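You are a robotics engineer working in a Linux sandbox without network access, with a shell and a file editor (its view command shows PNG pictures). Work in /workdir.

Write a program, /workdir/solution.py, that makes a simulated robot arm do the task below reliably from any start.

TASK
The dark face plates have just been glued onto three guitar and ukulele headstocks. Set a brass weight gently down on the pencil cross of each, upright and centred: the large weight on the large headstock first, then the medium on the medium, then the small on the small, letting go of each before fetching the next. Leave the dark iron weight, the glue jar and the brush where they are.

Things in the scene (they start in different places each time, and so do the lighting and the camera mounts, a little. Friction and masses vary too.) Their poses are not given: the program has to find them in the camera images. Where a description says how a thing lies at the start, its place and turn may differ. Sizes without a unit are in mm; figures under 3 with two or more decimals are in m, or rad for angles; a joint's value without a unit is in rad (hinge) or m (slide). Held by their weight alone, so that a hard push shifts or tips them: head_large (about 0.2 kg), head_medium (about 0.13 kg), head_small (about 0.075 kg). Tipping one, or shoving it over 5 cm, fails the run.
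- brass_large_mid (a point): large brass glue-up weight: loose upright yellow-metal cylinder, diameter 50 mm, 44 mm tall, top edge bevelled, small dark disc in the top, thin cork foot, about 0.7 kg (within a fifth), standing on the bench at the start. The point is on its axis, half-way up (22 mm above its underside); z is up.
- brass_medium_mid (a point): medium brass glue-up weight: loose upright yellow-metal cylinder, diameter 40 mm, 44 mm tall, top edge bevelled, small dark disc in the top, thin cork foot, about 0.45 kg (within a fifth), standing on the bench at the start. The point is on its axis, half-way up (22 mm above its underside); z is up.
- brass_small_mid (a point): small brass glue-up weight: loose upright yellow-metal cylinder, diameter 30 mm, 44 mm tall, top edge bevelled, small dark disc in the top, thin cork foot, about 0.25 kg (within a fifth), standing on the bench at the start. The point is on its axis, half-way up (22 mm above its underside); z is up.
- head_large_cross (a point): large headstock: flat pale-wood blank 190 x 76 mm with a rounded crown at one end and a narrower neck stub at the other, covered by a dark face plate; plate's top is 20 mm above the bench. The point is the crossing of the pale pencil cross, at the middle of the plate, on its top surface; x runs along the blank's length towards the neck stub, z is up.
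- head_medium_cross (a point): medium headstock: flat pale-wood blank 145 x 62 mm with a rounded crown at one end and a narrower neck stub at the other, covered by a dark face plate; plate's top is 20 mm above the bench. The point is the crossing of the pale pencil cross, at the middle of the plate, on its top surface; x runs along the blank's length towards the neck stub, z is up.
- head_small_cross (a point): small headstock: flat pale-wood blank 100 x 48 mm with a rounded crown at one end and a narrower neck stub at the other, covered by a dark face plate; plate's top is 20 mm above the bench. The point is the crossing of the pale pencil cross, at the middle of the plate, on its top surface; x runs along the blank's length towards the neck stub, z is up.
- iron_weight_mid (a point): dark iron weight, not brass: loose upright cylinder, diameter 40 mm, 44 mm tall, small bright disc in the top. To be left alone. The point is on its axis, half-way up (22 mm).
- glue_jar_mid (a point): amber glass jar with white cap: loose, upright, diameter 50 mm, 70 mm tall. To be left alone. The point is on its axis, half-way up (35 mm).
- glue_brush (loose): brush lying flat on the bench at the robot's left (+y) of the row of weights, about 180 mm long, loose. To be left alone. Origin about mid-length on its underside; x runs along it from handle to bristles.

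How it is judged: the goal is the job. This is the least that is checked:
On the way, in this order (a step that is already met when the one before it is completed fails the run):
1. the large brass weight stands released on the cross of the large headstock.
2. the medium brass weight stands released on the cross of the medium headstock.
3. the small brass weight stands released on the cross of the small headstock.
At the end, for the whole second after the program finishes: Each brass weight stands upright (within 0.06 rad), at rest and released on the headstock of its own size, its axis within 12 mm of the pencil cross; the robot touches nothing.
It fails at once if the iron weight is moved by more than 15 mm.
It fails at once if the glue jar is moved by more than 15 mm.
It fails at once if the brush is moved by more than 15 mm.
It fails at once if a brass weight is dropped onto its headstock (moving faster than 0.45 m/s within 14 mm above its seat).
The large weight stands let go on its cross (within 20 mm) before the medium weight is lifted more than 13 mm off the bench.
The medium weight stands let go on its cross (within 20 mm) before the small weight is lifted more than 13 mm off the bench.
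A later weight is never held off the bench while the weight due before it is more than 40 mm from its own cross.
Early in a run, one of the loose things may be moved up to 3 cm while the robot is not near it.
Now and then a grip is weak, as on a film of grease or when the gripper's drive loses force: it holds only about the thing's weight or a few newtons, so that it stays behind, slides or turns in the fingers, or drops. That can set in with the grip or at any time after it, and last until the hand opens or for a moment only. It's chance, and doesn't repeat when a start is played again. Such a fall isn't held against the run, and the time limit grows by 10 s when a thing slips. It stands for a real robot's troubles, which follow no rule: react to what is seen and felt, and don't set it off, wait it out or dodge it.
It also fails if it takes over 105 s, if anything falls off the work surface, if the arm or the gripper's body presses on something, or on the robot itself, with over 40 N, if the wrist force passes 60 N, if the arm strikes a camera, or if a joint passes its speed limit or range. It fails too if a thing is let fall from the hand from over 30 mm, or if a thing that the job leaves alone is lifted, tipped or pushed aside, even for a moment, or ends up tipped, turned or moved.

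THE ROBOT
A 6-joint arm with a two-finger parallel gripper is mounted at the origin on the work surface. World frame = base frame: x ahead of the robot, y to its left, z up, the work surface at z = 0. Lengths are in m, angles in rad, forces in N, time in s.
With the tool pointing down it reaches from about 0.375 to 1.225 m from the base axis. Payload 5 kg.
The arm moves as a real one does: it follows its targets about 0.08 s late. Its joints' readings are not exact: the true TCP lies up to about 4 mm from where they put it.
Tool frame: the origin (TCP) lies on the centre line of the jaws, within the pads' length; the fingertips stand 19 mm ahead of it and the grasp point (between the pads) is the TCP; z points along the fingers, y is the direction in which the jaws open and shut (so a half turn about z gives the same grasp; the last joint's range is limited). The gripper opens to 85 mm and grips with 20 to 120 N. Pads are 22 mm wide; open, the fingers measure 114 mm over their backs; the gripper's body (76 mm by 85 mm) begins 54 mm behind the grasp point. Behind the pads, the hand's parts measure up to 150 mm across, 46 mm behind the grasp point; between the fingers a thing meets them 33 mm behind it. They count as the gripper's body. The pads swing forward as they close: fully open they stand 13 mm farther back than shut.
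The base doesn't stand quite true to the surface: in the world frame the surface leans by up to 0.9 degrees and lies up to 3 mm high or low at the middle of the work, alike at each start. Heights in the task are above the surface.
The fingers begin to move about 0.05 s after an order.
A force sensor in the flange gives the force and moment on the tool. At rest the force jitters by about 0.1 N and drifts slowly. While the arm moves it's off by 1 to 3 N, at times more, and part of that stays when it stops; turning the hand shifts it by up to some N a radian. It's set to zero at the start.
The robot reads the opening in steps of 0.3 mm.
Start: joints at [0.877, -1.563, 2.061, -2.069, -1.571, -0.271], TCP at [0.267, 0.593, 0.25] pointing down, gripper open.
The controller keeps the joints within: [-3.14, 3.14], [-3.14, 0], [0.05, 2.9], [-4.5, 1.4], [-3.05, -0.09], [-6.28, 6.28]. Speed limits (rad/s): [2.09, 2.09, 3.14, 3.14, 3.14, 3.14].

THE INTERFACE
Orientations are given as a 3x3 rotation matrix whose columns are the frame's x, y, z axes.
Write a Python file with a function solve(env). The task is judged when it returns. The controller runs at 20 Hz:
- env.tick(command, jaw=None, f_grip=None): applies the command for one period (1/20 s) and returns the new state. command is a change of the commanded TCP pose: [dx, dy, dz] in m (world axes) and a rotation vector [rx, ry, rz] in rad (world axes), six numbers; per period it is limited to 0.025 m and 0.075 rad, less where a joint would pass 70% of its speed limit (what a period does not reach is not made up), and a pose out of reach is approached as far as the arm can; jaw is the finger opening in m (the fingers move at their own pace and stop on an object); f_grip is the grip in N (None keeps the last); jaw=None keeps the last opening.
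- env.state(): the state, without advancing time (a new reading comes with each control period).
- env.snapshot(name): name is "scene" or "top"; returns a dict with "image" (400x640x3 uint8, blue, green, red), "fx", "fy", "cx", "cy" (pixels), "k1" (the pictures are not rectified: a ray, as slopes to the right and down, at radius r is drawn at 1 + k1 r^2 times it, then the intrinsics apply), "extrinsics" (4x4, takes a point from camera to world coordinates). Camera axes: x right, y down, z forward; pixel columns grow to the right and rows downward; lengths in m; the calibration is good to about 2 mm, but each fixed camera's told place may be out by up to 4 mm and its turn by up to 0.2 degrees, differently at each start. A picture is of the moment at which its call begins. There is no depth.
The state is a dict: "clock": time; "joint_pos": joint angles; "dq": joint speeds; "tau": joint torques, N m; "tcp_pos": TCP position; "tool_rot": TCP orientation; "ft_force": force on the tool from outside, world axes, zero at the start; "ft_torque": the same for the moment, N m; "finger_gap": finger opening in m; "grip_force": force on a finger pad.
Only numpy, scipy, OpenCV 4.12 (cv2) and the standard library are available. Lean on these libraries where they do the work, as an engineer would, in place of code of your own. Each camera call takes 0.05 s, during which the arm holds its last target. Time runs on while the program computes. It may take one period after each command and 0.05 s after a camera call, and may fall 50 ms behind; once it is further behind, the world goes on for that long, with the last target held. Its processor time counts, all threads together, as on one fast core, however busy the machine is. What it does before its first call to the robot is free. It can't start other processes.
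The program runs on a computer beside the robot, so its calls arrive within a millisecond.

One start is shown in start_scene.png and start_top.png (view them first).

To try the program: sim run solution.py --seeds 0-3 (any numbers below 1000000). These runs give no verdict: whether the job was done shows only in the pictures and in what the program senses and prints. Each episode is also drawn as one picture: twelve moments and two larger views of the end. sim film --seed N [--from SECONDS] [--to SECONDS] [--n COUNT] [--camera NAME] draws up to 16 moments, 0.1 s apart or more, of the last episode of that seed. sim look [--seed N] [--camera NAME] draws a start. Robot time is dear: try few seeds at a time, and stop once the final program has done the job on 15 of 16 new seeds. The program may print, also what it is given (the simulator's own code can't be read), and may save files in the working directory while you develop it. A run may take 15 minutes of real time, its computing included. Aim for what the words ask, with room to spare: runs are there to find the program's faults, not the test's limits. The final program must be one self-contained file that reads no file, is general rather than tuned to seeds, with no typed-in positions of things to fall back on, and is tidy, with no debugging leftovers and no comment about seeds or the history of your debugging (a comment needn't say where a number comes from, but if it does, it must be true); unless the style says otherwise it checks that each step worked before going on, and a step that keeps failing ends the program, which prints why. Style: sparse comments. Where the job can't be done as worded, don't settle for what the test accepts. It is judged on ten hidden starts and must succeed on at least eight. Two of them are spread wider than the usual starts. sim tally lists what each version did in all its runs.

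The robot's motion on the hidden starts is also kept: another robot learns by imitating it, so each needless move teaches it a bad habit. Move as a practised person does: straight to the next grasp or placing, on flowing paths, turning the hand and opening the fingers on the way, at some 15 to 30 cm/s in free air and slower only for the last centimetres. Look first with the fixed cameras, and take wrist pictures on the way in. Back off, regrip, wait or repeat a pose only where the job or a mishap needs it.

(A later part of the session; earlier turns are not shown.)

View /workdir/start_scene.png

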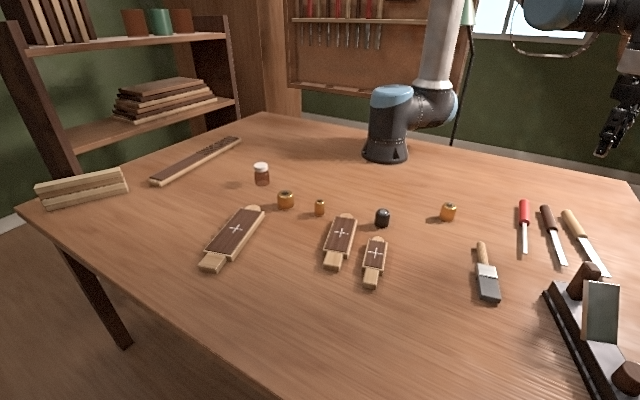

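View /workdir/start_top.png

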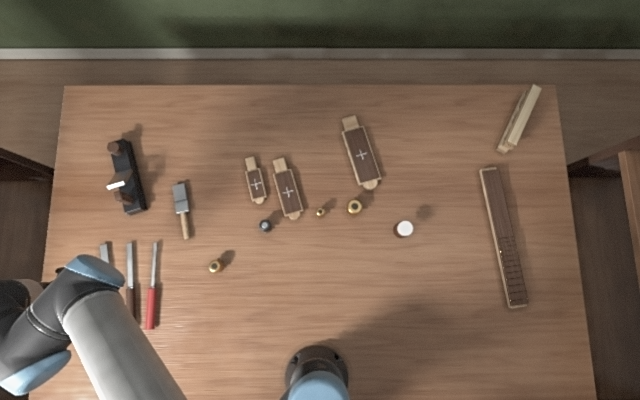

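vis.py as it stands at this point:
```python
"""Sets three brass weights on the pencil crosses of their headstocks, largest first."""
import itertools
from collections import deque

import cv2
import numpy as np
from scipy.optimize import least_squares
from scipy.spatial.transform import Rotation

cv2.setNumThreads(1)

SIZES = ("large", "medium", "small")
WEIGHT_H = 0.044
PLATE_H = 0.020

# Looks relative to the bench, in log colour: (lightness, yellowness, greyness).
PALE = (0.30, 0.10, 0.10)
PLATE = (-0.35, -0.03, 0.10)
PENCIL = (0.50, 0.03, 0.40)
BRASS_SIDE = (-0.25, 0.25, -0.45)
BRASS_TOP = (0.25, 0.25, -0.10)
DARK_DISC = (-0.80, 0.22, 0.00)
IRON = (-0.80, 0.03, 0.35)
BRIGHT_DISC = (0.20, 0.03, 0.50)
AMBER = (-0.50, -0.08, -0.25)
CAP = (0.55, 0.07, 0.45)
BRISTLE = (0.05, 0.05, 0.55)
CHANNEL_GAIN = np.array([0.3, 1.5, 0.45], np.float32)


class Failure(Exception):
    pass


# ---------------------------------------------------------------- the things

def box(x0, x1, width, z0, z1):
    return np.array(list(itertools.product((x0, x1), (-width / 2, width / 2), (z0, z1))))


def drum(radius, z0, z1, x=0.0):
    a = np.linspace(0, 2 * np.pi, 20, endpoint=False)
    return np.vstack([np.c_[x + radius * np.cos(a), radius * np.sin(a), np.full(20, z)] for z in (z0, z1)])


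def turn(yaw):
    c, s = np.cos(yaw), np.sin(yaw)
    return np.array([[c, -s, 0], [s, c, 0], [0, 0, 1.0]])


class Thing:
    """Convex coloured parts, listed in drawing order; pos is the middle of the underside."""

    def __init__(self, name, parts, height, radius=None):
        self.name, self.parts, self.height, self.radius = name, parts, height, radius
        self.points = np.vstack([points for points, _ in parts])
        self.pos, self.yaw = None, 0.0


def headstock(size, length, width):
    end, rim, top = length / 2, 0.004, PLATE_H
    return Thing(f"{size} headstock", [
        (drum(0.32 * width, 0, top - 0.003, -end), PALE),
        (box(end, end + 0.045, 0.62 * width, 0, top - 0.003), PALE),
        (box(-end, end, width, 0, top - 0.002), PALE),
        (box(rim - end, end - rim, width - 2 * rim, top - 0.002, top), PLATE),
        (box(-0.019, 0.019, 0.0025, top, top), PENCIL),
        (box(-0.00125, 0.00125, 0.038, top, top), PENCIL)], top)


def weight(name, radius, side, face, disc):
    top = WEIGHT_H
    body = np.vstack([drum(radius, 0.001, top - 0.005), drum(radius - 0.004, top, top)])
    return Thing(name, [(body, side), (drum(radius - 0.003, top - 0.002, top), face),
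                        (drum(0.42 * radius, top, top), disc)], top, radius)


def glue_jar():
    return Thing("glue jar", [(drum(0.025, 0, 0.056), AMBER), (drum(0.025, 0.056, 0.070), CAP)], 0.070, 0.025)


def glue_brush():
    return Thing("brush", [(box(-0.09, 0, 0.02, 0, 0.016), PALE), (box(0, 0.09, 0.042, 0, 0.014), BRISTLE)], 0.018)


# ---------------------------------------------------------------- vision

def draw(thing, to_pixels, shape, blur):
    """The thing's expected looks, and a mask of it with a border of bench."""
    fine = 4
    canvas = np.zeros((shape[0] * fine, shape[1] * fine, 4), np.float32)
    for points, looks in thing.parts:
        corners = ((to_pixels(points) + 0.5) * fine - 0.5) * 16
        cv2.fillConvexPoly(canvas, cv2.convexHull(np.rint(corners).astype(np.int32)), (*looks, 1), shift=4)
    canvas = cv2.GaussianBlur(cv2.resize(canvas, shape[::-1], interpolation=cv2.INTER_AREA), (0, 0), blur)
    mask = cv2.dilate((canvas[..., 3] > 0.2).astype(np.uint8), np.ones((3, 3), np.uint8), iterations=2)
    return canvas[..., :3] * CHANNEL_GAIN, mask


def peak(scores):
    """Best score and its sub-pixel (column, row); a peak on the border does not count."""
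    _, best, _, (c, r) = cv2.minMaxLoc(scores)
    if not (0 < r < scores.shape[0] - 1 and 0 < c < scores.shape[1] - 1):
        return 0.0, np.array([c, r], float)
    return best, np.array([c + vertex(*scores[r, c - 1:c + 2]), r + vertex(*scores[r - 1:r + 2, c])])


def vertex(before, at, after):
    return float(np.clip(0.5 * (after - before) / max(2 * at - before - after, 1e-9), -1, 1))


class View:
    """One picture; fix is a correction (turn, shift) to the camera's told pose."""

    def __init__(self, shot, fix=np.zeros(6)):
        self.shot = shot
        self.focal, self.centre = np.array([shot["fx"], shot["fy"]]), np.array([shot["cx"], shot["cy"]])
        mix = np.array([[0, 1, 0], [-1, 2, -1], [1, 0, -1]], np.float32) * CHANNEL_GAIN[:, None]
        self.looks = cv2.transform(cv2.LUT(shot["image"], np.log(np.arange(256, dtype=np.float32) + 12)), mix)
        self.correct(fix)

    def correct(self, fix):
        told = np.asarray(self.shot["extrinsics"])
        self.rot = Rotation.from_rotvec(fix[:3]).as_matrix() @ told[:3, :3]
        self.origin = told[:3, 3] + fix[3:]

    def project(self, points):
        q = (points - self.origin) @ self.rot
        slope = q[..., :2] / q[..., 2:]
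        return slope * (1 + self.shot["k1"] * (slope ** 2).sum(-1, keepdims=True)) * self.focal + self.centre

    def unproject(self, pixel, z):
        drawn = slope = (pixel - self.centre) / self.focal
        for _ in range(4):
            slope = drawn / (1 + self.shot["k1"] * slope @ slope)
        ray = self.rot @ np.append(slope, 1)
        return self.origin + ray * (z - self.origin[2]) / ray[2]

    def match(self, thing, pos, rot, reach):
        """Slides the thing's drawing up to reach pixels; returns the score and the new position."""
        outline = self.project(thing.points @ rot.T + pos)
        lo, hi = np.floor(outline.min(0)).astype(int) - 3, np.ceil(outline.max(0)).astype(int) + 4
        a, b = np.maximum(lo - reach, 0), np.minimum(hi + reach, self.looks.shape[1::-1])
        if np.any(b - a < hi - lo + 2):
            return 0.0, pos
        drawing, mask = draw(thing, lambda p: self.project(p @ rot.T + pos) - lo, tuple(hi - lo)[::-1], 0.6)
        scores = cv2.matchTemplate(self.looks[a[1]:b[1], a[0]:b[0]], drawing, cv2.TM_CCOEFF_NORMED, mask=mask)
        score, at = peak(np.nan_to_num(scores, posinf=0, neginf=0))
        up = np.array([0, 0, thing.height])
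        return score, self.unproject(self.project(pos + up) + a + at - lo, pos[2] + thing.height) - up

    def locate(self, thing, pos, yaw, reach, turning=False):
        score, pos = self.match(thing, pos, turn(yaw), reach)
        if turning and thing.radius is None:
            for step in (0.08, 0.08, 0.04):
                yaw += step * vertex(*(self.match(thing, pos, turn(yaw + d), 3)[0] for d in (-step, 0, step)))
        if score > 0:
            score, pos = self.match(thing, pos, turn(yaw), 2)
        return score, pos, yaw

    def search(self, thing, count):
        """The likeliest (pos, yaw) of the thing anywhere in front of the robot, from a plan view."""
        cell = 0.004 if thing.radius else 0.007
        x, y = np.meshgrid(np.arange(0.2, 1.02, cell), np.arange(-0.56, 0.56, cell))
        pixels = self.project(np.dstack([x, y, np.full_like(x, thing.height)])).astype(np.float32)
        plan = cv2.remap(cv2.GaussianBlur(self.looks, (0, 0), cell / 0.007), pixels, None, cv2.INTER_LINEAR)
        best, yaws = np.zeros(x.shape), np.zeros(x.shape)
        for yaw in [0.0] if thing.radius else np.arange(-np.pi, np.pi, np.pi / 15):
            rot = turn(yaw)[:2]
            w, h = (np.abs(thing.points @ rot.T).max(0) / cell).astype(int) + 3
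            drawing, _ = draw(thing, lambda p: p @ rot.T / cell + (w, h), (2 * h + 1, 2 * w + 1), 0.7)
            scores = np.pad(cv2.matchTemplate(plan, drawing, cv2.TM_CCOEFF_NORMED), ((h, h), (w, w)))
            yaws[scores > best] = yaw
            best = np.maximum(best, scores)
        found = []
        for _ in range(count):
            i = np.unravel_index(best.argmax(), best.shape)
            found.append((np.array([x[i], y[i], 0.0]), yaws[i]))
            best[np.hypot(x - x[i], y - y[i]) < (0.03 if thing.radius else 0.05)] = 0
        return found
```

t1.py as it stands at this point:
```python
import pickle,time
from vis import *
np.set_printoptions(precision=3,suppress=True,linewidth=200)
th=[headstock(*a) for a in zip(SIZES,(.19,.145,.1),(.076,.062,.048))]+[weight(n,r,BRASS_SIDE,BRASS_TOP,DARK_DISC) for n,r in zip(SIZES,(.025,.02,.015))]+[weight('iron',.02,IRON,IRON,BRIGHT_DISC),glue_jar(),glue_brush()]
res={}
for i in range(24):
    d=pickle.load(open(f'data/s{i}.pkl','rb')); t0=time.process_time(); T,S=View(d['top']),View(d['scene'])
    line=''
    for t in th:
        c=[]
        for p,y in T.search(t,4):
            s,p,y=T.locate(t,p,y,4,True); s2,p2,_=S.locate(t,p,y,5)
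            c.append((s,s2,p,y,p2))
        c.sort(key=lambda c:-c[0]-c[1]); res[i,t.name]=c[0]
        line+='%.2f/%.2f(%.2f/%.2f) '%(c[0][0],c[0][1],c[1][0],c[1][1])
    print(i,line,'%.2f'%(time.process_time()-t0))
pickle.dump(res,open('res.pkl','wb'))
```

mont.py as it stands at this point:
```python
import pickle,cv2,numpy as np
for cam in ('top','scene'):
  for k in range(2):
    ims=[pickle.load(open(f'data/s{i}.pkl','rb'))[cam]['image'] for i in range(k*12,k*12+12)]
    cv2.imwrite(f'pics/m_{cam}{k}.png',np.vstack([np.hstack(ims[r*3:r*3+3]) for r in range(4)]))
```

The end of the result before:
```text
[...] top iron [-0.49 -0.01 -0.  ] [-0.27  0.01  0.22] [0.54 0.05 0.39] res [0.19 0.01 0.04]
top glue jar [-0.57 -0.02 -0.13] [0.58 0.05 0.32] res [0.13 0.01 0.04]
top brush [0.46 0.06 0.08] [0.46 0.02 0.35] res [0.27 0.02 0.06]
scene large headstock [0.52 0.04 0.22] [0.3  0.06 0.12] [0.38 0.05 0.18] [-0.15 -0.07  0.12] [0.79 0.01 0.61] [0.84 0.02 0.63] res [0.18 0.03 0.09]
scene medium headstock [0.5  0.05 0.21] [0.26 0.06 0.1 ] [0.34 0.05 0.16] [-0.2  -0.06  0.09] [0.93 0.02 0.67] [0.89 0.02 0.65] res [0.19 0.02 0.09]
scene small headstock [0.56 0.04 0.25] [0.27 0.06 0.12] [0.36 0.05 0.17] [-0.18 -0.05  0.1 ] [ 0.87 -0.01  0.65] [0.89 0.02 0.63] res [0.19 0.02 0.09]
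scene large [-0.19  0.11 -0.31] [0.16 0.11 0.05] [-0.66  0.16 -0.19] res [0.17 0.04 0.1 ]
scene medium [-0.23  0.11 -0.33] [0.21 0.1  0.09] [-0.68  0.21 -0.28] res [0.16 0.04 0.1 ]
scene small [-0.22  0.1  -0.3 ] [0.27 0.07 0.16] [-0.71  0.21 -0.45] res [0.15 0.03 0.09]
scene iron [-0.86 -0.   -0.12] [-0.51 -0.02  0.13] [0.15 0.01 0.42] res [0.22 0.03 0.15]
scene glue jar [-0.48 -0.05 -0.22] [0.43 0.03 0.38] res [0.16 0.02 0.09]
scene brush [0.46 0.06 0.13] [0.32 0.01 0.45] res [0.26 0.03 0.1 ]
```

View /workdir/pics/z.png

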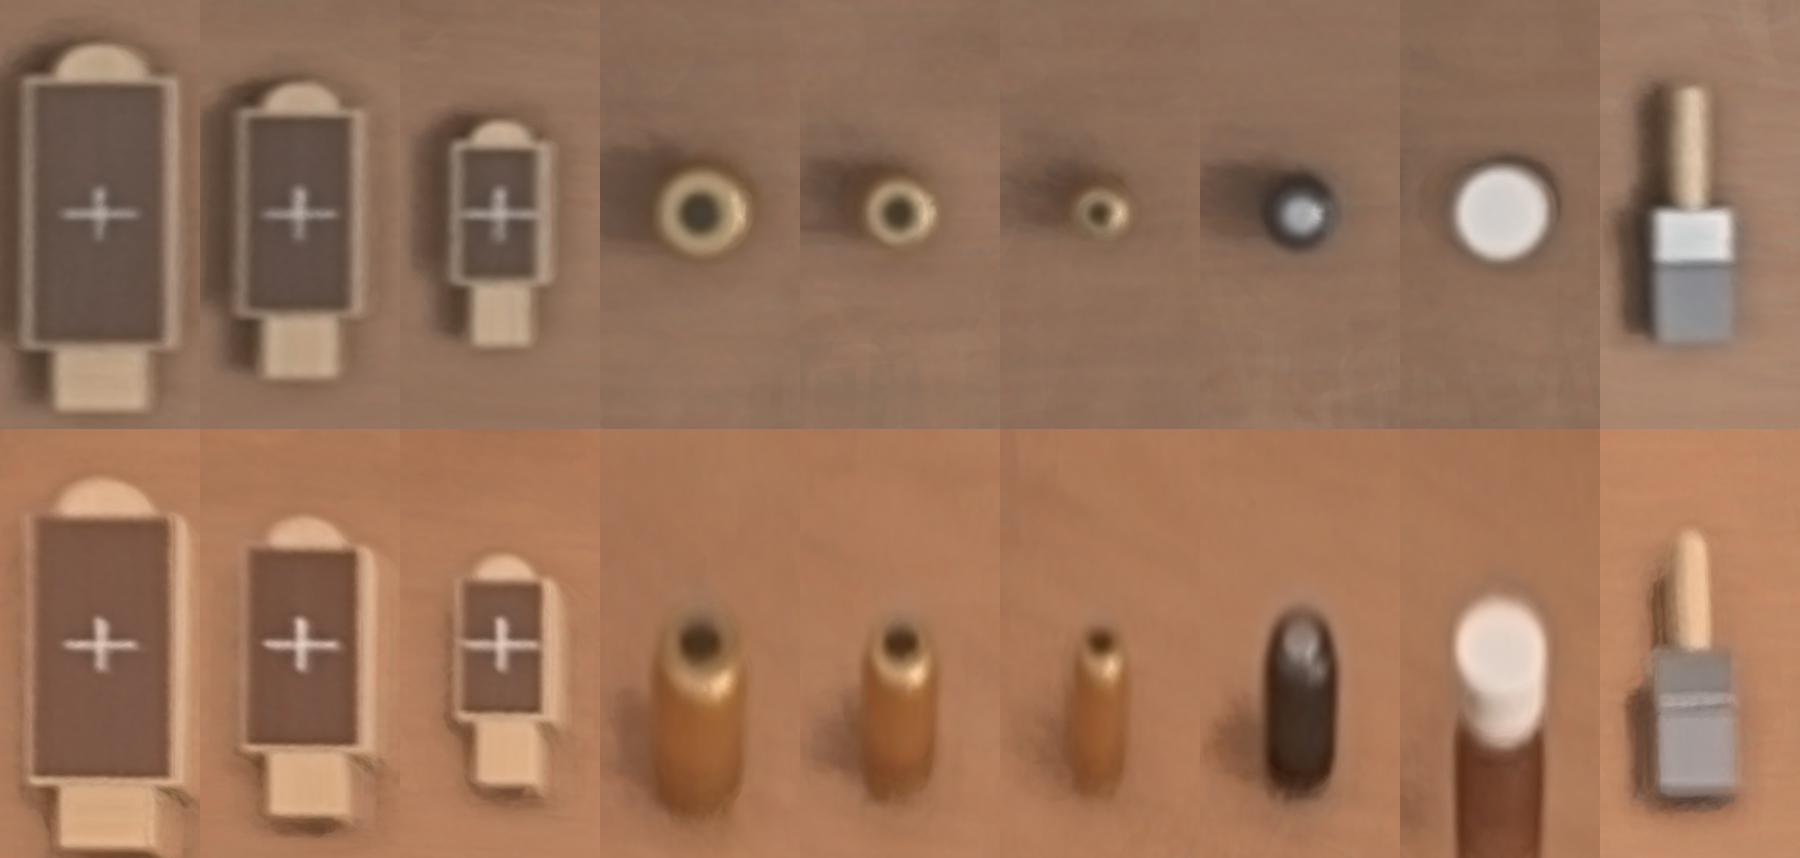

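```bash
cd /workdir; python3 - <<'E'
import re
s=open('vis.py').read()
a=s.index('PALE =');b=s.index('class Failure')
s=s[:a]+'''PALE = (0.45, 0.05, 0.15)
PLATE = (-0.15, -0.05, 0.11)
PENCIL = (0.80, 0.01, 0.52)
BRASS_SIDE = (-0.20, 0.10, -0.27)
BRASS_TOP = (0.32, 0.10, 0.09)
DARK_DISC = (-0.45, 0.17, -0.12)
IRON_SIDE = (-0.70, 0.00, -0.05)
IRON_TOP = (-0.40, 0.00, 0.18)
BRIGHT_DISC = (0.35, 0.03, 0.40)
AMBER = (-0.50, -0.04, -0.18)
CAP = (0.50, 0.04, 0.35)
BRISTLE = (0.25, 0.02, 0.40)
CHANNEL_GAIN = np.array([0.25, 1.6, 0.6], np.float32)


'''+s[b:]
s=s.replace("box(-0.09, 0, 0.02, 0, 0.016), PALE), (box(0, 0.09, 0.042, 0, 0.014)","box(-0.09, 0, 0.018, 0.003, 0.016), PALE), (box(0, 0.09, 0.04, 0, 0.016)")
open('vis.py','w').write(s)
s=open('t1.py').read().replace('IRON,IRON,','IRON_SIDE,IRON_TOP,');open('t1.py','w').write(s)
E
python3 -m cProfile -s tottime t1.py | head -45; python3 t2.py
```

```text
0 0.74/0.67(0.40/0.00) 0.82/0.00(0.57/0.00) 0.77/0.70(0.51/0.00) 0.80/0.83(0.73/0.77) 0.90/0.84(0.70/0.78) 0.86/0.81(0.62/0.74) 0.82/0.76(0.44/0.15) 0.95/0.92(0.72/0.00) 0.78/0.00(0.72/0.00)  1.71
1 0.79/0.83(0.49/0.24) 0.77/0.78(0.00/0.72) 0.72/0.83(0.57/0.68) 0.79/0.82(0.66/0.69) 0.82/0.84(0.63/0.76) 0.73/0.82(0.59/0.78) 0.79/0.57(0.46/0.00) 0.91/0.92(0.66/0.00) 0.83/0.89(0.43/0.00)  1.47
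2 0.77/0.75(0.51/0.40) 0.88/0.79(0.42/0.48) 0.84/0.75(0.51/0.66) 0.77/0.72(0.69/0.67) 0.79/0.74(0.52/0.71) 0.69/0.67(0.55/0.65) 0.83/0.64(0.53/0.00) 0.95/0.84(0.68/0.00) 0.82/0.76(0.00/0.71)  1.43
3 0.85/0.77(0.46/0.20) 0.85/0.79(0.56/0.66) 0.71/0.65(0.50/0.63) 0.80/0.78(0.71/0.74) 0.87/0.78(0.54/0.73) 0.77/0.81(0.66/0.68) 0.78/0.64(0.54/0.35) 0.94/0.92(0.64/0.00) 0.79/0.78(0.00/0.71)  1.40
4 0.81/0.73(0.40/0.54) 0.84/0.75(0.55/0.00) 0.79/0.72(0.47/0.62) 0.84/0.82(0.65/0.74) 0.82/0.84(0.68/0.71) 0.80/0.82(0.61/0.75) 0.85/0.71(0.52/0.30) 0.93/0.90(0.70/0.00) 0.78/0.83(0.72/0.73)  1.45
5 0.71/0.82(0.43/0.26) 0.80/0.86(0.00/0.67) 0.81/0.82(0.50/0.64) 0.82/0.79(0.73/0.69) 0.86/0.75(0.72/0.72) 0.85/0.77(0.63/0.66) 0.80/0.67(0.44/0.22) 0.93/0.92(0.66/0.00) 0.73/0.84(0.67/0.78)  1.51
6 0.83/0.71(0.43/0.45) 0.86/0.68(0.51/0.53) 0.80/0.61(0.52/0.00) 0.74/0.74(0.67/0.70) 0.84/0.81(0.64/0.66) 0.69/0.80(0.63/0.72) 0.80/0.69(0.36/0.19) 0.95/0.90(0.48/0.00) 0.83/0.72(0.77/0.63)  1.43
7 0.86/0.78(0.49/0.25) 0.81/0.76(0.55/0.67) 0.85/0.72(0.50/0.00) 0.84/0.84(0.71/0.71) 0.84/0.84(0.61/0.82) 0.82/0.84(0.56/0.76) 0.82/0.77(0.57/0.35) 0.94/0.92(0.69/0.00) 0.77/0.80(0.00/0.66)  1.47
8 0.86/0.80(0.51/0.59) 0.88/0.76(0.54/0.70) 0.80/0.69(0.25/0.25) 0.87/0.82(0.75/0.68) 0.92/0.80(0.67/0.76) 0.79/0.79(0.69/0.76) 0.84/0.74(0.59/0.00) 0.93/0.84(0.71/0.00) 0.81/0.82(0.74/0.72)  1.41
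9 0.78/0.80(0.46/0.55) 0.83/0.81(0.53/0.66) 0.85/0.78(0.47/0.00) 0.85/0.80(0.75/0.74) 0.84/0.85(0.64/0.76) 0.76/0.85(0.54/0.77) 0.84/0.65(0.49/0.00) 0.93/0.89(0.75/0.00) 0.71/0.85(0.65/0.78)  1.49
10 0.84/0.83(0.42/0.41) 0.78/0.73(0.55/0.00) 0.81/0.73(0.43/0.53) 0.85/0.75(0.72/0.72) 0.83/0.83(0.68/0.75) 0.81/0.79(0.60/0.73) 0.82/0.77(0.56/0.35) 0.94/0.80(0.72/0.00) 0.83/0.82(0.77/0.72)  1.44
11 0.84/0.78(0.37/0.00) 0.75/0.75(0.56/0.68) 0.73/0.74(0.48/0.57) 0.79/0.83(0.70/0.74) 0.78/0.86(0.59/0.78) 0.73/0.78(0.54/0.75) 0.82/0.70(0.54/0.32) 0.96/0.91(0.73/0.00) 0.77/0.83(0.71/0.73)  1.44
12 0.74/0.75(0.40/0.63) 0.75/0.86(0.55/0.62) 0.69/0.83(0.49/0.68) 0.80/0.77(0.66/0.72) 0.80/0.79(0.64/0.69) 0.76/0.78(0.48/0.77) 0.81/0.72(0.48/0.00) 0.93/0.90(0.72/0.00) 0.81/0.81(0.72/0.74)  1.52
13 0.87/0.82(0.44/0.44) 0.76/0.80(0.58/0.68) 0.85/0.79(0.53/0.58) 0.79/0.78(0.74/0.77) 0.87/0.86(0.61/0.71) 0.76/0.83(0.58/0.78) 0.83/0.72(0.49/0.27) 0.94/0.92(0.69/0.00) 0.69/0.80(0.00/0.72)  1.49
14 0.48/0.74(0.39/0.59) 0.81/0.82(0.00/0.64) 0.78/0.81(0.46/0.62) 0.86/0.81(0.68/0.72) 0.87/0.84(0.71/0.73) 0.81/0.77(0.61/0.76) 0.81/0.75(0.52/0.00) 0.94/0.93(0.68/0.00) 0.71/0.77(0.48/0.00)  1.54
15 0.77/0.88(0.50/0.61) 0.87/0.79(0.56/0.65) 0.67/0.79(0.52/0.65) 0.88/0.71(0.66/0.71) 0.86/0.81(0.65/0.67) 0.81/0.66(0.65/0.72) 0.84/0.69(0.48/0.00) 0.93/0.89(0.70/0.00) 0.78/0.77(0.69/0.70)  1.58
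16 0.72/0.79(0.41/0.58) 0.81/0.84(0.55/0.00) 0.82/0.79(0.53/0.54) 0.83/0.78(0.73/0.68) 0.86/0.75(0.62/0.69) 0.77/0.72(0.65/0.66) 0.81/0.61(0.49/0.00) 0.95/0.93(0.74/0.00) 0.80/0.79(0.70/0.72)  1.50
17 0.87/0.72(0.42/0.36) 0.82/0.63(0.56/0.62) 0.84/0.68(0.50/0.53) 0.87/0.85(0.69/0.69) 0.84/0.83(0.68/0.84) 0.77/0.82(0.58/0.76) 0.88/0.58(0.53/0.00) 0.92/0.92(0.61/0.00) 0.84/0.78(0.00/0.61)  1.71
18 0.85/0.85(0.39/0.52) 0.72/0.82(0.56/0.73) 0.78/0.82(0.53/0.63) 0.82/0.83(0.67/0.68) 0.82/0.78(0.69/0.73) 0.78/0.80(0.30/0.00) 0.86/0.62(0.55/0.00) 0.93/0.93(0.69/0.00) 0.76/0.74(0.00/0.68)  1.43
19 0.88/0.76(0.49/0.53) 0.88/0.70(0.55/0.65) 0.72/0.56(0.52/0.00) 0.82/0.83(0.72/0.78) 0.89/0.88(0.64/0.76) 0.76/0.84(0.67/0.81) 0.83/0.72(0.49/0.00) 0.94/0.90(0.74/0.00) 0.74/0.00(0.00/0.70)  1.52
20 0.83/0.71(0.47/0.21) 0.77/0.70(0.59/0.63) 0.77/0.59(0.51/0.53) 0.82/0.85(0.71/0.74) 0.83/0.86(0.68/0.79) 0.79/0.85(0.61/0.79) 0.77/0.71(0.50/0.00) 0.94/0.91(0.69/0.00) 0.77/0.80(0.70/0.72)  1.74
21 0.83/0.00(0.40/0.00) 0.85/0.71(0.58/0.00) 0.81/0.66(0.47/0.53) 0.82/0.70(0.58/0.72) 0.75/0.81(0.69/0.72) 0.84/0.80(0.45/0.69) 0.87/0.55(0.54/0.37) 0.91/0.84(0.75/0.00) 0.78/0.00(0.74/0.00)  2.27
22 0.83/0.74(0.49/0.24) 0.86/0.76(0.53/0.56) 0.79/0.72(0.53/0.66) 0.85/0.85(0.75/0.72) 0.86/0.82(0.66/0.82) 0.77/0.79(0.65/0.69) 0.81/0.81(0.52/0.00) 0.95/0.93(0.65/0.00) 0.84/0.78(0.00/0.63)  2.41
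23 0.87/0.81(0.00/0.43) 0.75/0.66(0.00/0.67) 0.82/0.64(0.31/0.21) 0.80/0.84(0.68/0.75) 0.87/0.83(0.53/0.79) 0.75/0.78(0.65/0.75) 0.82/0.77(0.50/0.00) 0.94/0.92(0.68/0.00) 0.73/0.80(0.69/0.68)  2.45
         1622086 function calls (1605888 primitive calls) in 39.722 seconds

   Ordered by: internal time

   ncalls  tottime  percall  cumtime  percall filename:lineno(function)
     9476   30.926    0.003   30.926    0.003 {matchTemplate}
    41968    0.936    0.000    1.229    0.000 vis.py:128(project)
      216    0.720    0.003   11.884    0.055 vis.py:162(search)
     9476    0.650    0.000    3.035    0.000 vis.py:89(draw)
     9692    0.589    0.000    0.589    0.000 {GaussianBlur}
     9476    0.524    0.000    0.524    0.000 {resize}
     6483    0.444    0.000   26.667    0.004 vis.py:140(match)
    67417    0.394    0.000    0.394    0.000 {method 'reduce' of 'numpy.ufunc' objects}
    43529    0.293    0.000    0.293    0.000 {fillConvexPoly}
     9909    0.234    0.000    0.234    0.000 {built-in method numpy.zeros}
     9476    0.209    0.000    0.209    0.000 {dilate}
     6476    0.192    0.000    0.472    0.000 _type_check_impl.py:373(nan_to_num)
    28793    0.164    0.000    0.528    0.000 vis.py:147(<lambda>)
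     6476    0.153    0.000    0.262    0.000 vis.py:133(unproject)
      216    0.145    0.001    0.145    0.001 {remap}
    43529    0.132    0.000    0.132    0.000 {convexHull}
top large headstock [0.51 0.06 0.12] [0.55 0.06 0.12] [0.56 0.04 0.19] [-0.02 -0.04  0.15] [0.65 0.   0.42] [0.77 0.02 0.45] res [0.15 0.02 0.04]
top medium headstock [0.47 0.05 0.12] [0.54 0.06 0.12] [0.52 0.04 0.18] [-0.07 -0.04  0.13] [0.79 0.01 0.47] [0.7  0.01 0.43] res [0.15 0.02 0.04]
top small headstock [0.44 0.05 0.12] [0.55 0.06 0.13] [0.54 0.04 0.19] [-0.05 -0.02  0.13] [ 0.73 -0.01  0.47] [0.8  0.03 0.43] res [0.16 0.02 0.04]
top large [-0.2   0.09 -0.2 ] [0.45 0.12 0.07] [-0.25  0.13  0.05] res [0.17 0.02 0.05]
top medium [-0.24  0.08 -0.2 ] [0.47 0.1  0.11] [-0.26  0.17 -0.04] res [0.17 0.02 0.04]
top small [-0.29  0.06 -0.19] [0.46 0.07 0.14] [-0.19  0.16 -0.12] res [0.17 0.02 0.05]
top iron [-0.49 -0.01 -0.  ] [-0.26  0.01  0.23] [0.55 0.05 0.39] res [0.19 0.01 0.04]
top glue jar [-0.57 -0.02 -0.13] [0.57 0.05 0.32] res [0.13 0.01 0.04]
top brush [0.52 0.07 0.09] [0.48 0.02 0.36] res [0.26 0.02 0.06]
scene large headstock [0.53 0.05 0.23] [0.33 0.06 0.14] [0.39 0.05 0.19] [-0.13 -0.07  0.13] [0.87 0.02 0.64] [0.77 0.01 0.61] res [0.18 0.03 0.08]
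scene medium headstock [0.49 0.05 0.2 ] [0.27 0.06 0.11] [0.35 0.05 0.16] [-0.19 -0.06  0.1 ] [0.91 0.02 0.66] [0.79 0.01 0.62] res [0.19 0.02 0.09]
scene small headstock [0.55 0.04 0.24] [0.28 0.06 0.12] [0.36 0.05 0.18] [-0.17 -0.05  0.11] [ 0.84 -0.01  0.64] [0.83 0.02 0.61] res [0.19 0.02 0.09]
scene large [-0.2   0.11 -0.31] [0.16 0.11 0.05] [-0.66  0.17 -0.19] res [0.16 0.04 0.1 ]
scene medium [-0.23  0.11 -0.33] [0.21 0.1  0.08] [-0.68  0.21 -0.29] res [0.15 0.04 0.1 ]
scene small [-0.23  0.1  -0.31] [0.27 0.07 0.15] [-0.71  0.21 -0.46] res [0.15 0.03 0.09]
scene iron [-0.85 -0.   -0.12] [-0.52 -0.02  0.13] [0.16 0.01 0.42] res [0.23 0.03 0.15]
scene glue jar [-0.48 -0.05 -0.23] [0.42 0.03 0.38] res [0.16 0.02 0.09]
scene brush [0.53 0.07 0.15] [0.34 0.01 0.45] res [0.25 0.03 0.1 ]
```

```bash
cd /workdir; python3 - <<'E'
s=open('vis.py').read()
s=s.replace("from scipy.optimize","from scipy import fft\nfrom scipy.optimize")
s=s.replace('''def peak(scores)''','''class Correlator:
    """Masked normalised correlation over all channels; much quicker than OpenCV's masked matchTemplate."""

    def __init__(self, image):
        self.shape = image.shape[:2]
        self.size = [fft.next_fast_len(n, True) for n in self.shape]
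        planes = np.moveaxis(image - image.mean((0, 1)), 2, 0)
        self.spectra = fft.rfft2(np.vstack([planes, (planes ** 2).sum(0, keepdims=True)]), self.size)

    def scores(self, drawing, mask):
        mask = mask.astype(np.float32)
        area = mask.sum()
        planes = np.moveaxis(drawing, 2, 0) * mask
        planes = planes - planes.sum((1, 2), keepdims=True) / area * mask
        kernels = fft.rfft2(np.vstack([planes, mask[None]]), self.size).conj()
        products = np.vstack([(self.spectra[:3] * kernels[:3]).sum(0, keepdims=True), self.spectra * kernels[3]])
        rows, columns = np.subtract(self.shape, mask.shape) + 1
        sums = fft.irfft2(products, self.size)[:, :rows, :columns]
        spread = np.maximum(sums[4] - (sums[1:4] ** 2).sum(0) / area, 1e-3 * area)
        return sums[0] / np.sqrt(spread * (planes ** 2).sum())


def peak(scores)''')
s=s.replace('''        scores = cv2.matchTemplate(self.looks[a[1]:b[1], a[0]:b[0]], drawing, cv2.TM_CCOEFF_NORMED, mask=mask)
        score, at = peak(np.nan_to_num(scores, posinf=0, neginf=0))
''','''        score, at = peak(Correlator(self.looks[a[1]:b[1], a[0]:b[0]]).scores(drawing, mask))
''')
s=s.replace("plan = cv2.remap(cv2.GaussianBlur(self.looks, (0, 0), cell / 0.007), pixels, None, cv2.INTER_LINEAR)","plan = Correlator(cv2.remap(cv2.GaussianBlur(self.looks, (0, 0), cell / 0.007), pixels, None, cv2.INTER_LINEAR))")
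s=s.replace("drawing, _ = draw(","drawing, mask = draw(").replace("cv2.matchTemplate(plan, drawing, cv2.TM_CCOEFF_NORMED)","plan.scores(drawing, mask)")
open('vis.py','w').write(s)
s=open('t1.py').read().replace('S.locate(t,p,y,5)','S.locate(t,p,y,9)')
s+='''
for i in range(24): print(i,*[np.round((res[i,t.name][4]-res[i,t.name][2])[:2]*1e3).astype(int) for t in th])
P=np.array([[np.r_[res[i,t.name][2][:2],res[i,t.name][3]] for t in th] for i in range(24)]);print(P.min(0).T,P.max(0).T,sep='\\n')
'''
open('t1.py','w').write(s)
E
python3 -m cProfile -s tottime t1.py | head -72
```

```text
0 0.74/0.67(0.42/0.00) 0.82/0.73(0.57/0.52) 0.77/0.70(0.51/0.00) 0.80/0.83(0.73/0.77) 0.90/0.84(0.70/0.78) 0.86/0.81(0.62/0.74) 0.82/0.76(0.56/0.37) 0.95/0.92(0.72/0.00) 0.78/0.85(0.72/0.73)  0.98
1 0.79/0.83(0.51/0.27) 0.77/0.78(0.51/0.27) 0.72/0.83(0.57/0.68) 0.79/0.82(0.66/0.69) 0.82/0.84(0.64/0.64) 0.73/0.82(0.59/0.78) 0.79/0.57(0.43/0.26) 0.91/0.92(0.66/0.00) 0.83/0.89(0.43/0.33)  0.85
2 0.77/0.75(0.34/0.41) 0.88/0.79(0.42/0.48) 0.84/0.75(0.51/0.66) 0.77/0.72(0.69/0.67) 0.79/0.74(0.52/0.71) 0.69/0.67(0.55/0.65) 0.83/0.64(0.53/0.38) 0.95/0.84(0.68/0.00) 0.82/0.76(0.74/0.70)  0.81
3 0.85/0.77(0.45/0.59) 0.85/0.79(0.56/0.65) 0.71/0.65(0.50/0.63) 0.80/0.78(0.71/0.74) 0.87/0.78(0.54/0.73) 0.77/0.81(0.66/0.68) 0.78/0.64(0.54/0.35) 0.94/0.92(0.64/0.00) 0.79/0.78(0.70/0.71)  0.60
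4 0.81/0.73(0.45/0.25) 0.84/0.75(0.55/0.61) 0.79/0.72(0.47/0.62) 0.84/0.82(0.65/0.74) 0.82/0.84(0.68/0.71) 0.80/0.82(0.61/0.75) 0.85/0.71(0.47/0.27) 0.93/0.90(0.70/0.00) 0.78/0.83(0.72/0.73)  0.52
5 0.71/0.82(0.40/0.23) 0.80/0.86(0.47/0.27) 0.81/0.82(0.50/0.64) 0.82/0.79(0.73/0.69) 0.86/0.75(0.72/0.72) 0.85/0.77(0.63/0.66) 0.80/0.67(0.44/0.22) 0.93/0.92(0.66/0.00) 0.73/0.84(0.67/0.78)  0.84
6 0.83/0.71(0.43/0.45) 0.86/0.68(0.52/0.60) 0.80/0.61(0.51/0.51) 0.74/0.74(0.67/0.70) 0.84/0.81(0.64/0.66) 0.69/0.80(0.63/0.72) 0.80/0.69(0.49/0.21) 0.95/0.90(0.48/0.00) 0.83/0.72(0.00/0.63)  0.99
7 0.86/0.78(0.49/0.25) 0.81/0.76(0.55/0.67) 0.85/0.72(0.50/0.54) 0.84/0.84(0.71/0.71) 0.84/0.84(0.61/0.82) 0.82/0.84(0.56/0.76) 0.82/0.77(0.44/0.23) 0.94/0.92(0.69/0.00) 0.77/0.80(0.00/0.66)  0.82
8 0.86/0.80(0.51/0.59) 0.88/0.76(0.54/0.70) 0.80/0.69(0.53/0.63) 0.87/0.82(0.75/0.68) 0.92/0.80(0.67/0.76) 0.79/0.79(0.69/0.76) 0.84/0.74(0.38/0.22) 0.93/0.84(0.71/0.00) 0.81/0.82(0.74/0.72)  0.53
9 0.78/0.80(0.46/0.54) 0.83/0.81(0.53/0.66) 0.85/0.78(0.47/0.59) 0.85/0.80(0.75/0.74) 0.84/0.85(0.63/0.76) 0.76/0.85(0.54/0.77) 0.84/0.65(0.49/0.20) 0.93/0.89(0.75/0.00) 0.71/0.85(0.65/0.78)  0.57
10 0.85/0.83(0.42/0.41) 0.78/0.73(0.55/0.69) 0.81/0.73(0.52/0.52) 0.85/0.75(0.72/0.72) 0.83/0.83(0.68/0.75) 0.81/0.79(0.60/0.73) 0.82/0.77(0.56/0.35) 0.94/0.80(0.72/0.00) 0.83/0.82(0.77/0.72)  0.95
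11 0.84/0.78(0.34/0.39) 0.75/0.75(0.56/0.68) 0.73/0.74(0.49/0.57) 0.79/0.83(0.70/0.74) 0.78/0.86(0.59/0.78) 0.73/0.78(0.54/0.75) 0.82/0.70(0.47/0.28) 0.96/0.91(0.73/0.00) 0.77/0.83(0.71/0.73)  0.60
12 0.74/0.75(0.40/0.63) 0.75/0.86(0.55/0.62) 0.69/0.83(0.49/0.58) 0.80/0.77(0.66/0.72) 0.80/0.79(0.64/0.69) 0.76/0.78(0.48/0.77) 0.81/0.72(0.48/0.23) 0.93/0.90(0.72/0.00) 0.81/0.81(0.72/0.74)  0.50
13 0.87/0.82(0.41/0.56) 0.76/0.80(0.58/0.68) 0.85/0.79(0.53/0.58) 0.79/0.78(0.74/0.77) 0.87/0.86(0.61/0.71) 0.76/0.83(0.58/0.78) 0.83/0.72(0.47/0.38) 0.94/0.92(0.70/0.00) 0.69/0.80(0.00/0.72)  0.55
14 0.48/0.74(0.39/0.59) 0.81/0.82(0.46/0.22) 0.78/0.81(0.46/0.62) 0.86/0.81(0.68/0.72) 0.87/0.84(0.71/0.73) 0.81/0.77(0.61/0.76) 0.81/0.75(0.40/0.22) 0.94/0.93(0.68/0.00) 0.70/0.77(0.00/0.72)  0.52
15 0.77/0.88(0.50/0.61) 0.87/0.79(0.56/0.65) 0.67/0.79(0.52/0.66) 0.88/0.71(0.66/0.71) 0.86/0.81(0.65/0.67) 0.81/0.66(0.65/0.72) 0.84/0.69(0.47/0.27) 0.93/0.89(0.69/0.00) 0.78/0.77(0.70/0.71)  0.52
16 0.72/0.79(0.41/0.58) 0.81/0.84(0.54/0.64) 0.82/0.79(0.51/0.60) 0.83/0.78(0.73/0.68) 0.86/0.75(0.62/0.69) 0.77/0.72(0.65/0.66) 0.81/0.61(0.43/0.24) 0.95/0.93(0.72/0.00) 0.80/0.79(0.70/0.72)  0.54
17 0.87/0.72(0.42/0.36) 0.82/0.63(0.57/0.62) 0.84/0.68(0.50/0.51) 0.87/0.85(0.69/0.69) 0.84/0.83(0.68/0.84) 0.77/0.82(0.58/0.76) 0.88/0.58(0.53/0.37) 0.92/0.92(0.57/0.00) 0.84/0.78(0.76/0.62)  0.54
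18 0.85/0.85(0.39/0.52) 0.72/0.82(0.56/0.73) 0.78/0.82(0.53/0.63) 0.82/0.83(0.67/0.68) 0.82/0.78(0.69/0.73) 0.78/0.80(0.63/0.67) 0.86/0.62(0.55/0.27) 0.93/0.93(0.69/0.00) 0.76/0.74(0.72/0.68)  0.60
19 0.88/0.76(0.49/0.53) 0.88/0.70(0.55/0.65) 0.72/0.56(0.52/0.59) 0.82/0.83(0.72/0.78) 0.89/0.88(0.64/0.76) 0.76/0.84(0.67/0.81) 0.83/0.72(0.42/0.18) 0.94/0.90(0.73/0.00) 0.74/0.81(0.00/0.70)  0.50
20 0.83/0.71(0.45/0.21) 0.77/0.70(0.59/0.63) 0.77/0.59(0.51/0.53) 0.82/0.85(0.71/0.74) 0.83/0.86(0.68/0.79) 0.79/0.85(0.61/0.79) 0.77/0.71(0.50/0.41) 0.94/0.91(0.69/0.00) 0.77/0.80(0.70/0.72)  0.52
21 0.83/0.74(0.40/0.46) 0.85/0.71(0.58/0.60) 0.81/0.66(0.47/0.53) 0.82/0.70(0.58/0.72) 0.75/0.81(0.69/0.72) 0.84/0.80(0.45/0.69) 0.87/0.55(0.39/0.42) 0.91/0.84(0.75/0.00) 0.78/0.83(0.74/0.71)  0.53
22 0.83/0.74(0.49/0.24) 0.86/0.76(0.55/0.65) 0.79/0.72(0.53/0.66) 0.85/0.85(0.75/0.72) 0.86/0.82(0.66/0.82) 0.77/0.79(0.65/0.69) 0.81/0.81(0.45/0.29) 0.95/0.93(0.66/0.00) 0.84/0.78(0.72/0.64)  0.52
23 0.87/0.81(0.00/0.45) 0.75/0.66(0.00/0.67) 0.82/0.64(0.48/0.59) 0.80/0.84(0.68/0.75) 0.87/0.83(0.53/0.79) 0.75/0.79(0.65/0.75) 0.82/0.77(0.49/0.37) 0.94/0.92(0.68/0.00) 0.73/0.80(0.69/0.68)  0.55
0 [-13  -5] [-19 -10] [-16  -8] [-12  -4] [-16  -7] [-17  -8] [-13  -7] [-15  -4] [-21  -1]
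1 [ 0 -9] [ -1 -10] [ 4 -7] [-1 -6] [ 4 -6] [ 8 -8] [ 9 -3] [ 6 -6] [ 2 -9]
2 [-6  0] [-13   1] [-10   1] [-7  6] [-4  1] [-4  1] [1 1] [-8  2] [-8 -1]
3 [-8  0] [-9 -1] [-2  2] [-3  1] [-7 -1] [2 1] [2 2] [-6  1] [-7  1]
4 [-8 -1] [-8 -5] [-6 -3] [-5 -4] [-4  0] [-5 -3] [-6 -8] [-5  0] [-13   1]
5 [-2 -2] [-4 -3] [-7 -9] [ 0 -3] [-5 -7] [ -7 -10] [ 0 -2] [-4 -4] [-4 -2]
6 [-3 -2] [-6 -5] [1 0] [3 0] [-3 -2] [4 0] [1 0] [-6 -5] [-8  1]
7 [-9 -3] [-6 -1] [-14  -6] [-8 -1] [-3  1] [-2  1] [3 3] [-8 -1] [-8  2]
8 [-6 -1] [-8 -4] [0 1] [5 1] [-3  0] [3 2] [1 1] [-9 -2] [-5  0]
9 [-9  0] [-11  -1] [-13  -3] [-13  -2] [-11  -2] [-10  -1] [-6  0] [-9 -1] [-12  -2]
10 [-5  0] [-3  3] [-4  2] [-2  2] [-1  3] [-4  1] [4 4] [-6  2] [-9  3]
11 [-8 -7] [-2 -3] [-2 -4] [-2 -4] [ 0 -4] [ 5 -4] [ 6 -1] [-6 -7] [-5 -2]
12 [ 1 -1] [-4 -4] [-2 -1] [-5 -3] [ 3 -2] [-1 -1] [ 1 -1] [ 6 -2] [ 0 -1]
13 [-12  -3] [-9 -3] [-16  -8] [-5 -4] [-10  -3] [-6 -2] [-5 -1] [-13  -5] [-7 -3]
14 [ 0 -5] [-5 -5] [-3 -4] [ 0 -3] [ 2 -2] [-3 -4] [ 3 -1] [-2 -2] [ 0 -2]
15 [-3 -4] [-7 -5] [ 1 -6] [-5 -2] [ 1 -4] [-2 -3] [ 3 -2] [-3 -2] [-2 -2]
16 [5 4] [1 6] [-2  5] [2 9] [11  5] [7 7] [8 8] [3 8] [3 6]
17 [ 0 -9] [ 4 -6] [ 2 -8] [ 2 -7] [ 9 -6] [ 7 -5] [ 7 -6] [ 4 -6] [-2 -6]
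18 [-5 -2] [2 0] [-1  0] [3 1] [ 5 -1] [-1  1] [2 2] [0 2] [0 2]
19 [-12  -7] [-14 -11] [-5 -4] [-4 -4] [-14 -10] [-5 -3] [-6 -4] [-13  -7] [-12  -3]
20 [-13  -7] [-5 -2] [-8 -2] [-9 -2] [-1 -2] [-6 -3] [-3 -1] [-1 -1] [-6 -1]
21 [-13  -8] [-13  -9] [-15 -12] [-11  -7] [-8 -7] [-15 -11] [-10  -9] [-10  -7] [-17  -6]
22 [-8  1] [-10   0] [-5  3] [-9  2] [-4  3] [0 3] [-1  5] [-9  1] [-14   3]
23 [-11   0] [-5  4] [-10   2] [-7  3] [-8  3] [0 3] [-2  6] [-10   1] [-12   4]
[[ 0.516  0.515  0.547  0.322  0.338  0.353  0.38   0.315  0.361]
 [-0.257 -0.301 -0.311 -0.389 -0.354 -0.358 -0.298 -0.328  0.267]
 [-0.295 -0.29  -0.231  0.     0.     0.     0.     0.    -0.43 ]]
[[0.705 0.717 0.702 0.557 0.555 0.55  0.488 0.564 0.567]
 [0.333 0.32  0.333 0.376 0.383 0.376 0.289 0.316 0.449]
 [0.297 0.283 0.284 0.    0.    0.    0.    0.    0.51 ]]
         3799011 function calls (3780945 primitive calls) in 16.425 seconds

   Ordered by: internal time

   ncalls  tottime  percall  cumtime  percall filename:lineno(function)
   131085    1.834    0.000    1.834    0.000 {method 'reduce' of 'numpy.ufunc' objects}
     9629    1.587    0.000    1.587    0.000 {built-in method scipy.fft._pocketfft.pypocketfft.c2r}
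    16474    1.447    0.000    1.447    0.000 {built-in method scipy.fft._pocketfft.pypocketfft.r2c}
     9629    1.045    0.000    5.730    0.001 vis.py:111(scores)
    42907    0.921    0.000    1.193    0.000 vis.py:151(project)
      216    0.717    0.003    6.960    0.032 vis.py:184(search)
     9629    0.653    0.000    3.042    0.000 vis.py:90(draw)
     9845    0.584    0.000    0.584    0.000 {GaussianBlur}
     9629    0.567    0.000    0.567    0.000 {resize}
     6845    0.423    0.000    2.902    0.000 vis.py:105(__init__)
    26137    0.400    0.000    0.499    0.000 shape_base.py:220(vstack)
     6635    0.336    0.000    8.284    0.001 vis.py:163(match)
    44163    0.294    0.000    0.294    0.000 {fillConvexPoly}
```

```bash
cd /workdir; python3 - <<'E'
s=open('vis.py').read()
s=s.replace('''        self.pos, self.yaw = None, 0.0
''','''        self.pos, self.yaw = None, 0.0
        self.first_seen = {}  # per camera: match score, and that camera's offset from the fused position

    def discs(self):
        """Footprint as rows of x, y, radius, top."""
        top = self.pos[2] + self.height
        if self.radius:
            return np.array([[*self.pos[:2], self.radius, top]])
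        rows = []
        for points, _ in self.parts[:3]:
            radius = points[:, 1].max()
            for x in np.linspace(points[:, 0].min() + 0.7 * radius, points[:, 0].max() - 0.7 * radius, 6):
                rows.append([*(self.pos + turn(self.yaw)[:, 0] * x)[:2], radius, top])
        return np.array(rows)
''')
s+='''

class Bench:
    """What is where, kept up to date from the two fixed cameras."""

    def __init__(self):
        self.heads = [headstock(*a) for a in zip(SIZES, (0.190, 0.145, 0.100), (0.076, 0.062, 0.048))]
        self.brass = [weight(f"{size} brass weight", radius, BRASS_SIDE, BRASS_TOP, DARK_DISC)
                      for size, radius in zip(SIZES, (0.025, 0.020, 0.015))]
        self.iron = weight("iron weight", 0.020, IRON_SIDE, IRON_TOP, BRIGHT_DISC)
        self.jar, self.brush = glue_jar(), glue_brush()
        self.things = self.heads + self.brass + [self.iron, self.jar, self.brush]
        self.fix = {name: np.zeros(6) for name in CAMERAS}
        self.plane = np.zeros(3)

    def level(self, pos):
        return self.plane @ (1, pos[0] - WORK_MIDDLE[0], pos[1] - WORK_MIDDLE[1])

    def survey(self, views):
        top, scene = views["top"], views["scene"]
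        sightings = {}
        for group in (self.heads, self.brass, [self.iron], [self.jar], [self.brush]):
            options = []
            for thing in group:
                options.append([])
                for pos, yaw in top.search(thing, len(group) + 1):
                    score, pos, yaw = top.locate(thing, pos, yaw, 4, turning=True)
                    score2, pos2, _ = scene.locate(thing, pos, yaw, 9)
                    options[-1].append((score + score2, yaw, {"top": (score, pos), "scene": (score2, pos2)}))
            distinct = [picks for picks in itertools.product(*options) if all(
                distance(a[2]["top"][1], b[2]["top"][1]) > 0.03 for a, b in itertools.combinations(picks, 2))]
            if not distinct:
                raise Failure(f"cannot tell the {group[0].name} from the others")
            for thing, (total, yaw, seen) in zip(group, max(distinct, key=lambda picks: sum(p[0] for p in picks))):
                if total < 1.0 and seen["top"][0] < 0.6:
                    raise Failure(f"cannot find the {thing.name}")
                thing.pos, thing.yaw, sightings[thing] = seen["top"][1], yaw, seen
        self.adjust(views, sightings)
        for thing in self.things:
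            thing.pos[2] = self.level(thing.pos)
            for name, view in views.items():
                score, pos, _ = view.locate(thing, thing.pos, thing.yaw, 5)
                thing.first_seen[name] = (score, pos - thing.pos) if score > SEEN else (0.75, np.zeros(3))

    def adjust(self, views, sightings):
        """Bundle adjustment of both cameras, the bench's plane and the things, within their tolerances."""
        things = list(sightings)
        up = np.array([[0, 0, t.height] for t in things])
        pixels, trust = {}, {}
        for name, view in views.items():
            pixels[name] = view.project(np.array([sightings[t][name][1] for t in things]) + up)
            trust[name] = np.array([[(sightings[t][name][0] > SEEN) / 0.35] for t in things])
        trust["scene"][[things.index(self.iron), things.index(self.brush)]] *= 0.1
        spread = np.r_[np.tile([0.002] * 3 + [0.0025] * 3, 2), 0.002, 0.008, 0.008]

        def residuals(v):
            self.plane = v[12:15]
            for i, (name, view) in enumerate(views.items()):
                self.fix[name] = v[6 * i:6 * i + 6]
                view.correct(self.fix[name])
            xy = v[15:].reshape(-1, 2)
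            points = np.c_[xy, v[12] + (xy - WORK_MIDDLE) @ v[13:15]] + up
            errors = np.concatenate([((views[n].project(points) - pixels[n]) * trust[n]).ravel() for n in views])
            return np.r_[errors / (1 + (errors / 2) ** 2) ** 0.25, v[:15] / spread]

        start = np.r_[np.zeros(15), np.ravel([t.pos[:2] for t in things])]
        best = least_squares(residuals, start, x_scale=0.002, ftol=1e-4, max_nfev=12).x
        residuals(best)
        for thing, xy in zip(things, best[15:].reshape(-1, 2)):
            thing.pos = np.append(xy, 0.0)

    def sight(self, camera, view, thing, pos, reach=0.045):
        """The thing's (pos, yaw) if it is plainly seen within reach of pos, otherwise None."""
        usual, offset = thing.first_seen[camera]
        pixels = int(reach * view.focal[0] / ((pos - view.origin) @ view.rot[:, 2])) + 2
        score, at, yaw = view.locate(thing, pos + offset, thing.yaw, pixels)
        if thing.radius is None and score > 0.4 and distance(at - offset, pos) > MOVED:
            score, at, yaw = view.locate(thing, at, yaw, 3, turning=True)
        if score < max(SEEN, 0.8 * usual) or distance(at - offset, pos) > reach:
            return None
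        return at - offset, yaw

    def track(self, camera, view, things):
        """Follows things that have been shifted; returns those that were seen."""
        seen = []
        for thing in things:
            found = self.sight(camera, view, thing, thing.pos)
            if found:
                seen.append(thing)
                if distance(found[0], thing.pos) > MOVED:
                    print(f"the {thing.name} has moved by {1000 * distance(found[0], thing.pos):.0f} mm")
                    thing.pos, thing.yaw = found
        return seen

    def obstacles(self, *leaving_out):
        return np.vstack([t.discs() for t in self.things if t not in leaving_out])
'''
s=s.replace('''PLATE_H = 0.020
''','''PLATE_H = 0.020
CAMERAS = ("top", "scene")
WORK_MIDDLE = np.array([0.55, 0.0])
SEEN = 0.5  # least match score that counts as a sighting
MOVED = 0.004  # least shift that counts as a move
''')
s=s.replace('''class Thing:''','''def distance(a, b):
    return float(np.hypot(a[0] - b[0], a[1] - b[1]))


class Thing:''')
open('vis.py','w').write(s)
E
cat > t3.py <<'E'
import pickle,time
from vis import *
np.set_printoptions(precision=1,suppress=True,linewidth=200)
O=[]
for i in range(24):
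    d=pickle.load(open(f'data/s{i}.pkl','rb')); t0=time.process_time(); b=Bench(); V={n:View(d[n]) for n in CAMERAS}; b.survey(V); t1=time.process_time()
    n=len(b.track('top',View(d['top2'],b.fix['top']),b.things)); t2=time.process_time()
    n2=len(b.track('scene',View(d['scene'],b.fix['scene']),b.things)); t3=time.process_time()
    O.append([[t.first_seen[c][1][:2]*1e3 for t in b.things] for c in CAMERAS])
    print(i,b.plane*1e3,b.fix['top']*1e3,n,n2,'%.2f %.3f %.3f'%(t1-t0,t2-t1,t3-t2), np.array([np.hypot(*t.pos[:2])*1e2 for t in b.brass]))
O=np.array(O);print(O.mean(0).transpose(0,2,1),O.std(0).transpose(0,2,1))
E
python3 t3.py
```

```text
0 [ 2.2  5.8 -3.7] [-0.7  2.2 -0.6 -2.7 -1.1 -1.3] 9 9 0.69 0.023 0.029 [44.4 42.2 42.5]
1 [-0.2  3.9 -7.1] [-1.7 -0.  -1.   0.2 -2.4 -0.7] 9 9 0.63 0.020 0.023 [60.6 49.9 62.9]
2 [ 0.6  7.6 -5.7] [ 0.1  2.3 -1.1 -2.6 -0.2 -2.3] 9 9 0.64 0.021 0.025 [42.2 52.4 43.5]
3 [ 0.5  7.9 -7.5] [ 0.3  1.3  0.2 -1.4  0.2 -1. ] 9 9 0.63 0.018 0.022 [42.1 57.5 47.6]
4 [ 1.   7.3 -2.9] [ 0.   0.5  0.5 -0.6 -0.   0.5] 9 9 0.64 0.019 0.025 [42.  47.2 41.7]
5 [ 0.8  2.6 -6. ] [-0.7  0.1  0.6 -0.3 -0.5  0.3] 9 9 0.63 0.020 0.025 [49.3 49.3 60.1]
6 [  0.3   7.6 -10. ] [-0.1  0.3 -0.2 -0.3 -0.2  0. ] 9 9 0.65 0.020 0.026 [43.4 53.3 49.3]
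7 [  0.8   6.6 -11.2] [ 0.2  1.1 -0.7 -1.3  0.1 -0.6] 9 9 0.65 0.020 0.026 [47.5 43.2 48.4]
8 [  0.1   5.8 -11.3] [-0.   0.8 -0.6 -0.9 -0.1 -0.9] 9 9 0.63 0.020 0.024 [47.4 50.  47.2]
9 [ 1.2  2.8 -3.2] [ 0.1  2.1 -0.1 -2.4 -0.2 -1.6] 9 9 0.64 0.021 0.025 [57.8 46.7 49.7]
10 [ 0.3  5.3 -4.7] [ 0.5  0.6  0.  -0.7  0.8 -0.1] 9 9 0.66 0.020 0.028 [47.7 56.7 44. ]
11 [ 0.1  2.1 -9.1] [-0.9  0.5 -0.4 -0.4 -1.2 -0.6] 9 9 0.60 0.015 0.019 [56.2 53.1 56.4]
12 [ 0.1  5.8 -7.9] [-0.5  0.7 -0.3 -0.8 -0.7 -1. ] 9 9 0.48 0.015 0.019 [61.4 45.2 43.9]
13 [ 1.1  6.6 -7.5] [-0.7  2.  -0.7 -2.3 -0.7 -1.6] 9 9 0.47 0.016 0.019 [65.1 46.7 54.8]
14 [ 0.2  6.8 -4.4] [-0.7  0.6 -0.6 -0.5 -1.  -0.7] 8 9 0.51 0.016 0.021 [56.3 45.4 57. ]
15 [ 0.1  1.8 -6.7] [-1.2  1.2 -1.2 -1.1 -1.3 -1.5] 9 9 0.53 0.018 0.022 [44.9 57.5 52.6]
16 [-0.8  4.9 -5.6] [ 0.9  0.5 -0.3 -0.5  1.2 -0.8] 9 9 0.71 0.021 0.028 [56.4 47.7 42.5]
17 [-0.1  7.1 -6.8] [-1.5 -0.5 -0.6  0.7 -2.  -0.1] 9 9 0.67 0.021 0.027 [54.6 54.8 44.8]
18 [-0.2  4.5 -7.9] [-0.3  0.6 -0.7 -0.7 -0.1 -0.8] 9 9 0.70 0.021 0.027 [43.  67.3 51.6]
19 [ 1.2  5.6 -9.4] [-0.8  1.4 -0.6 -1.6 -1.1 -1.1] 9 9 0.56 0.015 0.020 [55.4 55.4 46.9]
20 [ 0.6  6.3 -8.1] [-0.2  1.1 -1.2 -1.4 -0.7 -1. ] 9 9 0.66 0.015 0.020 [54.5 54.7 55.3]
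21 [ 1.7  6.6 -3.7] [-1.5  2.  -0.3 -2.5 -1.9 -1.7] 9 9 0.50 0.015 0.021 [49.8 47.2 53.8]
22 [ 0.6  3.9 -7.6] [ 0.5  1.4 -0.4 -1.8  0.7 -1.1] 9 9 0.52 0.016 0.028 [52.9 55.6 51.8]
23 [ 0.6  7.6 -7.6] [ 0.8  1.6  0.1 -2.   1.  -1. ] 9 9 0.55 0.016 0.019 [42.5 47.6 52.2]
[[[ 0.3  0.2  0.2 -0.1 -0.3 -0.2 -0.   0.1  0.1]
  [ 0.  -0.   0.  -0.1  0.1  0.1 -0.  -0.1 -0. ]]

 [[-0.5 -0.3 -0.3  0.6  0.7  0.4  3.4 -0.5 -6.7]
  [-0.3 -0.3 -0.3  0.5  0.1 -0.   1.  -0.1  0.8]]] [[[0.3 0.3 0.2 0.3 0.2 0.2 0.  0.2 0.3]
  [0.3 0.2 0.3 0.5 0.2 0.2 0.  0.2 0.2]]

 [[0.8 0.3 0.4 0.5 0.5 0.5 1.2 0.9 3. ]
  [0.4 0.4 0.4 0.7 0.4 0.3 1.2 0.4 0.9]]]
```

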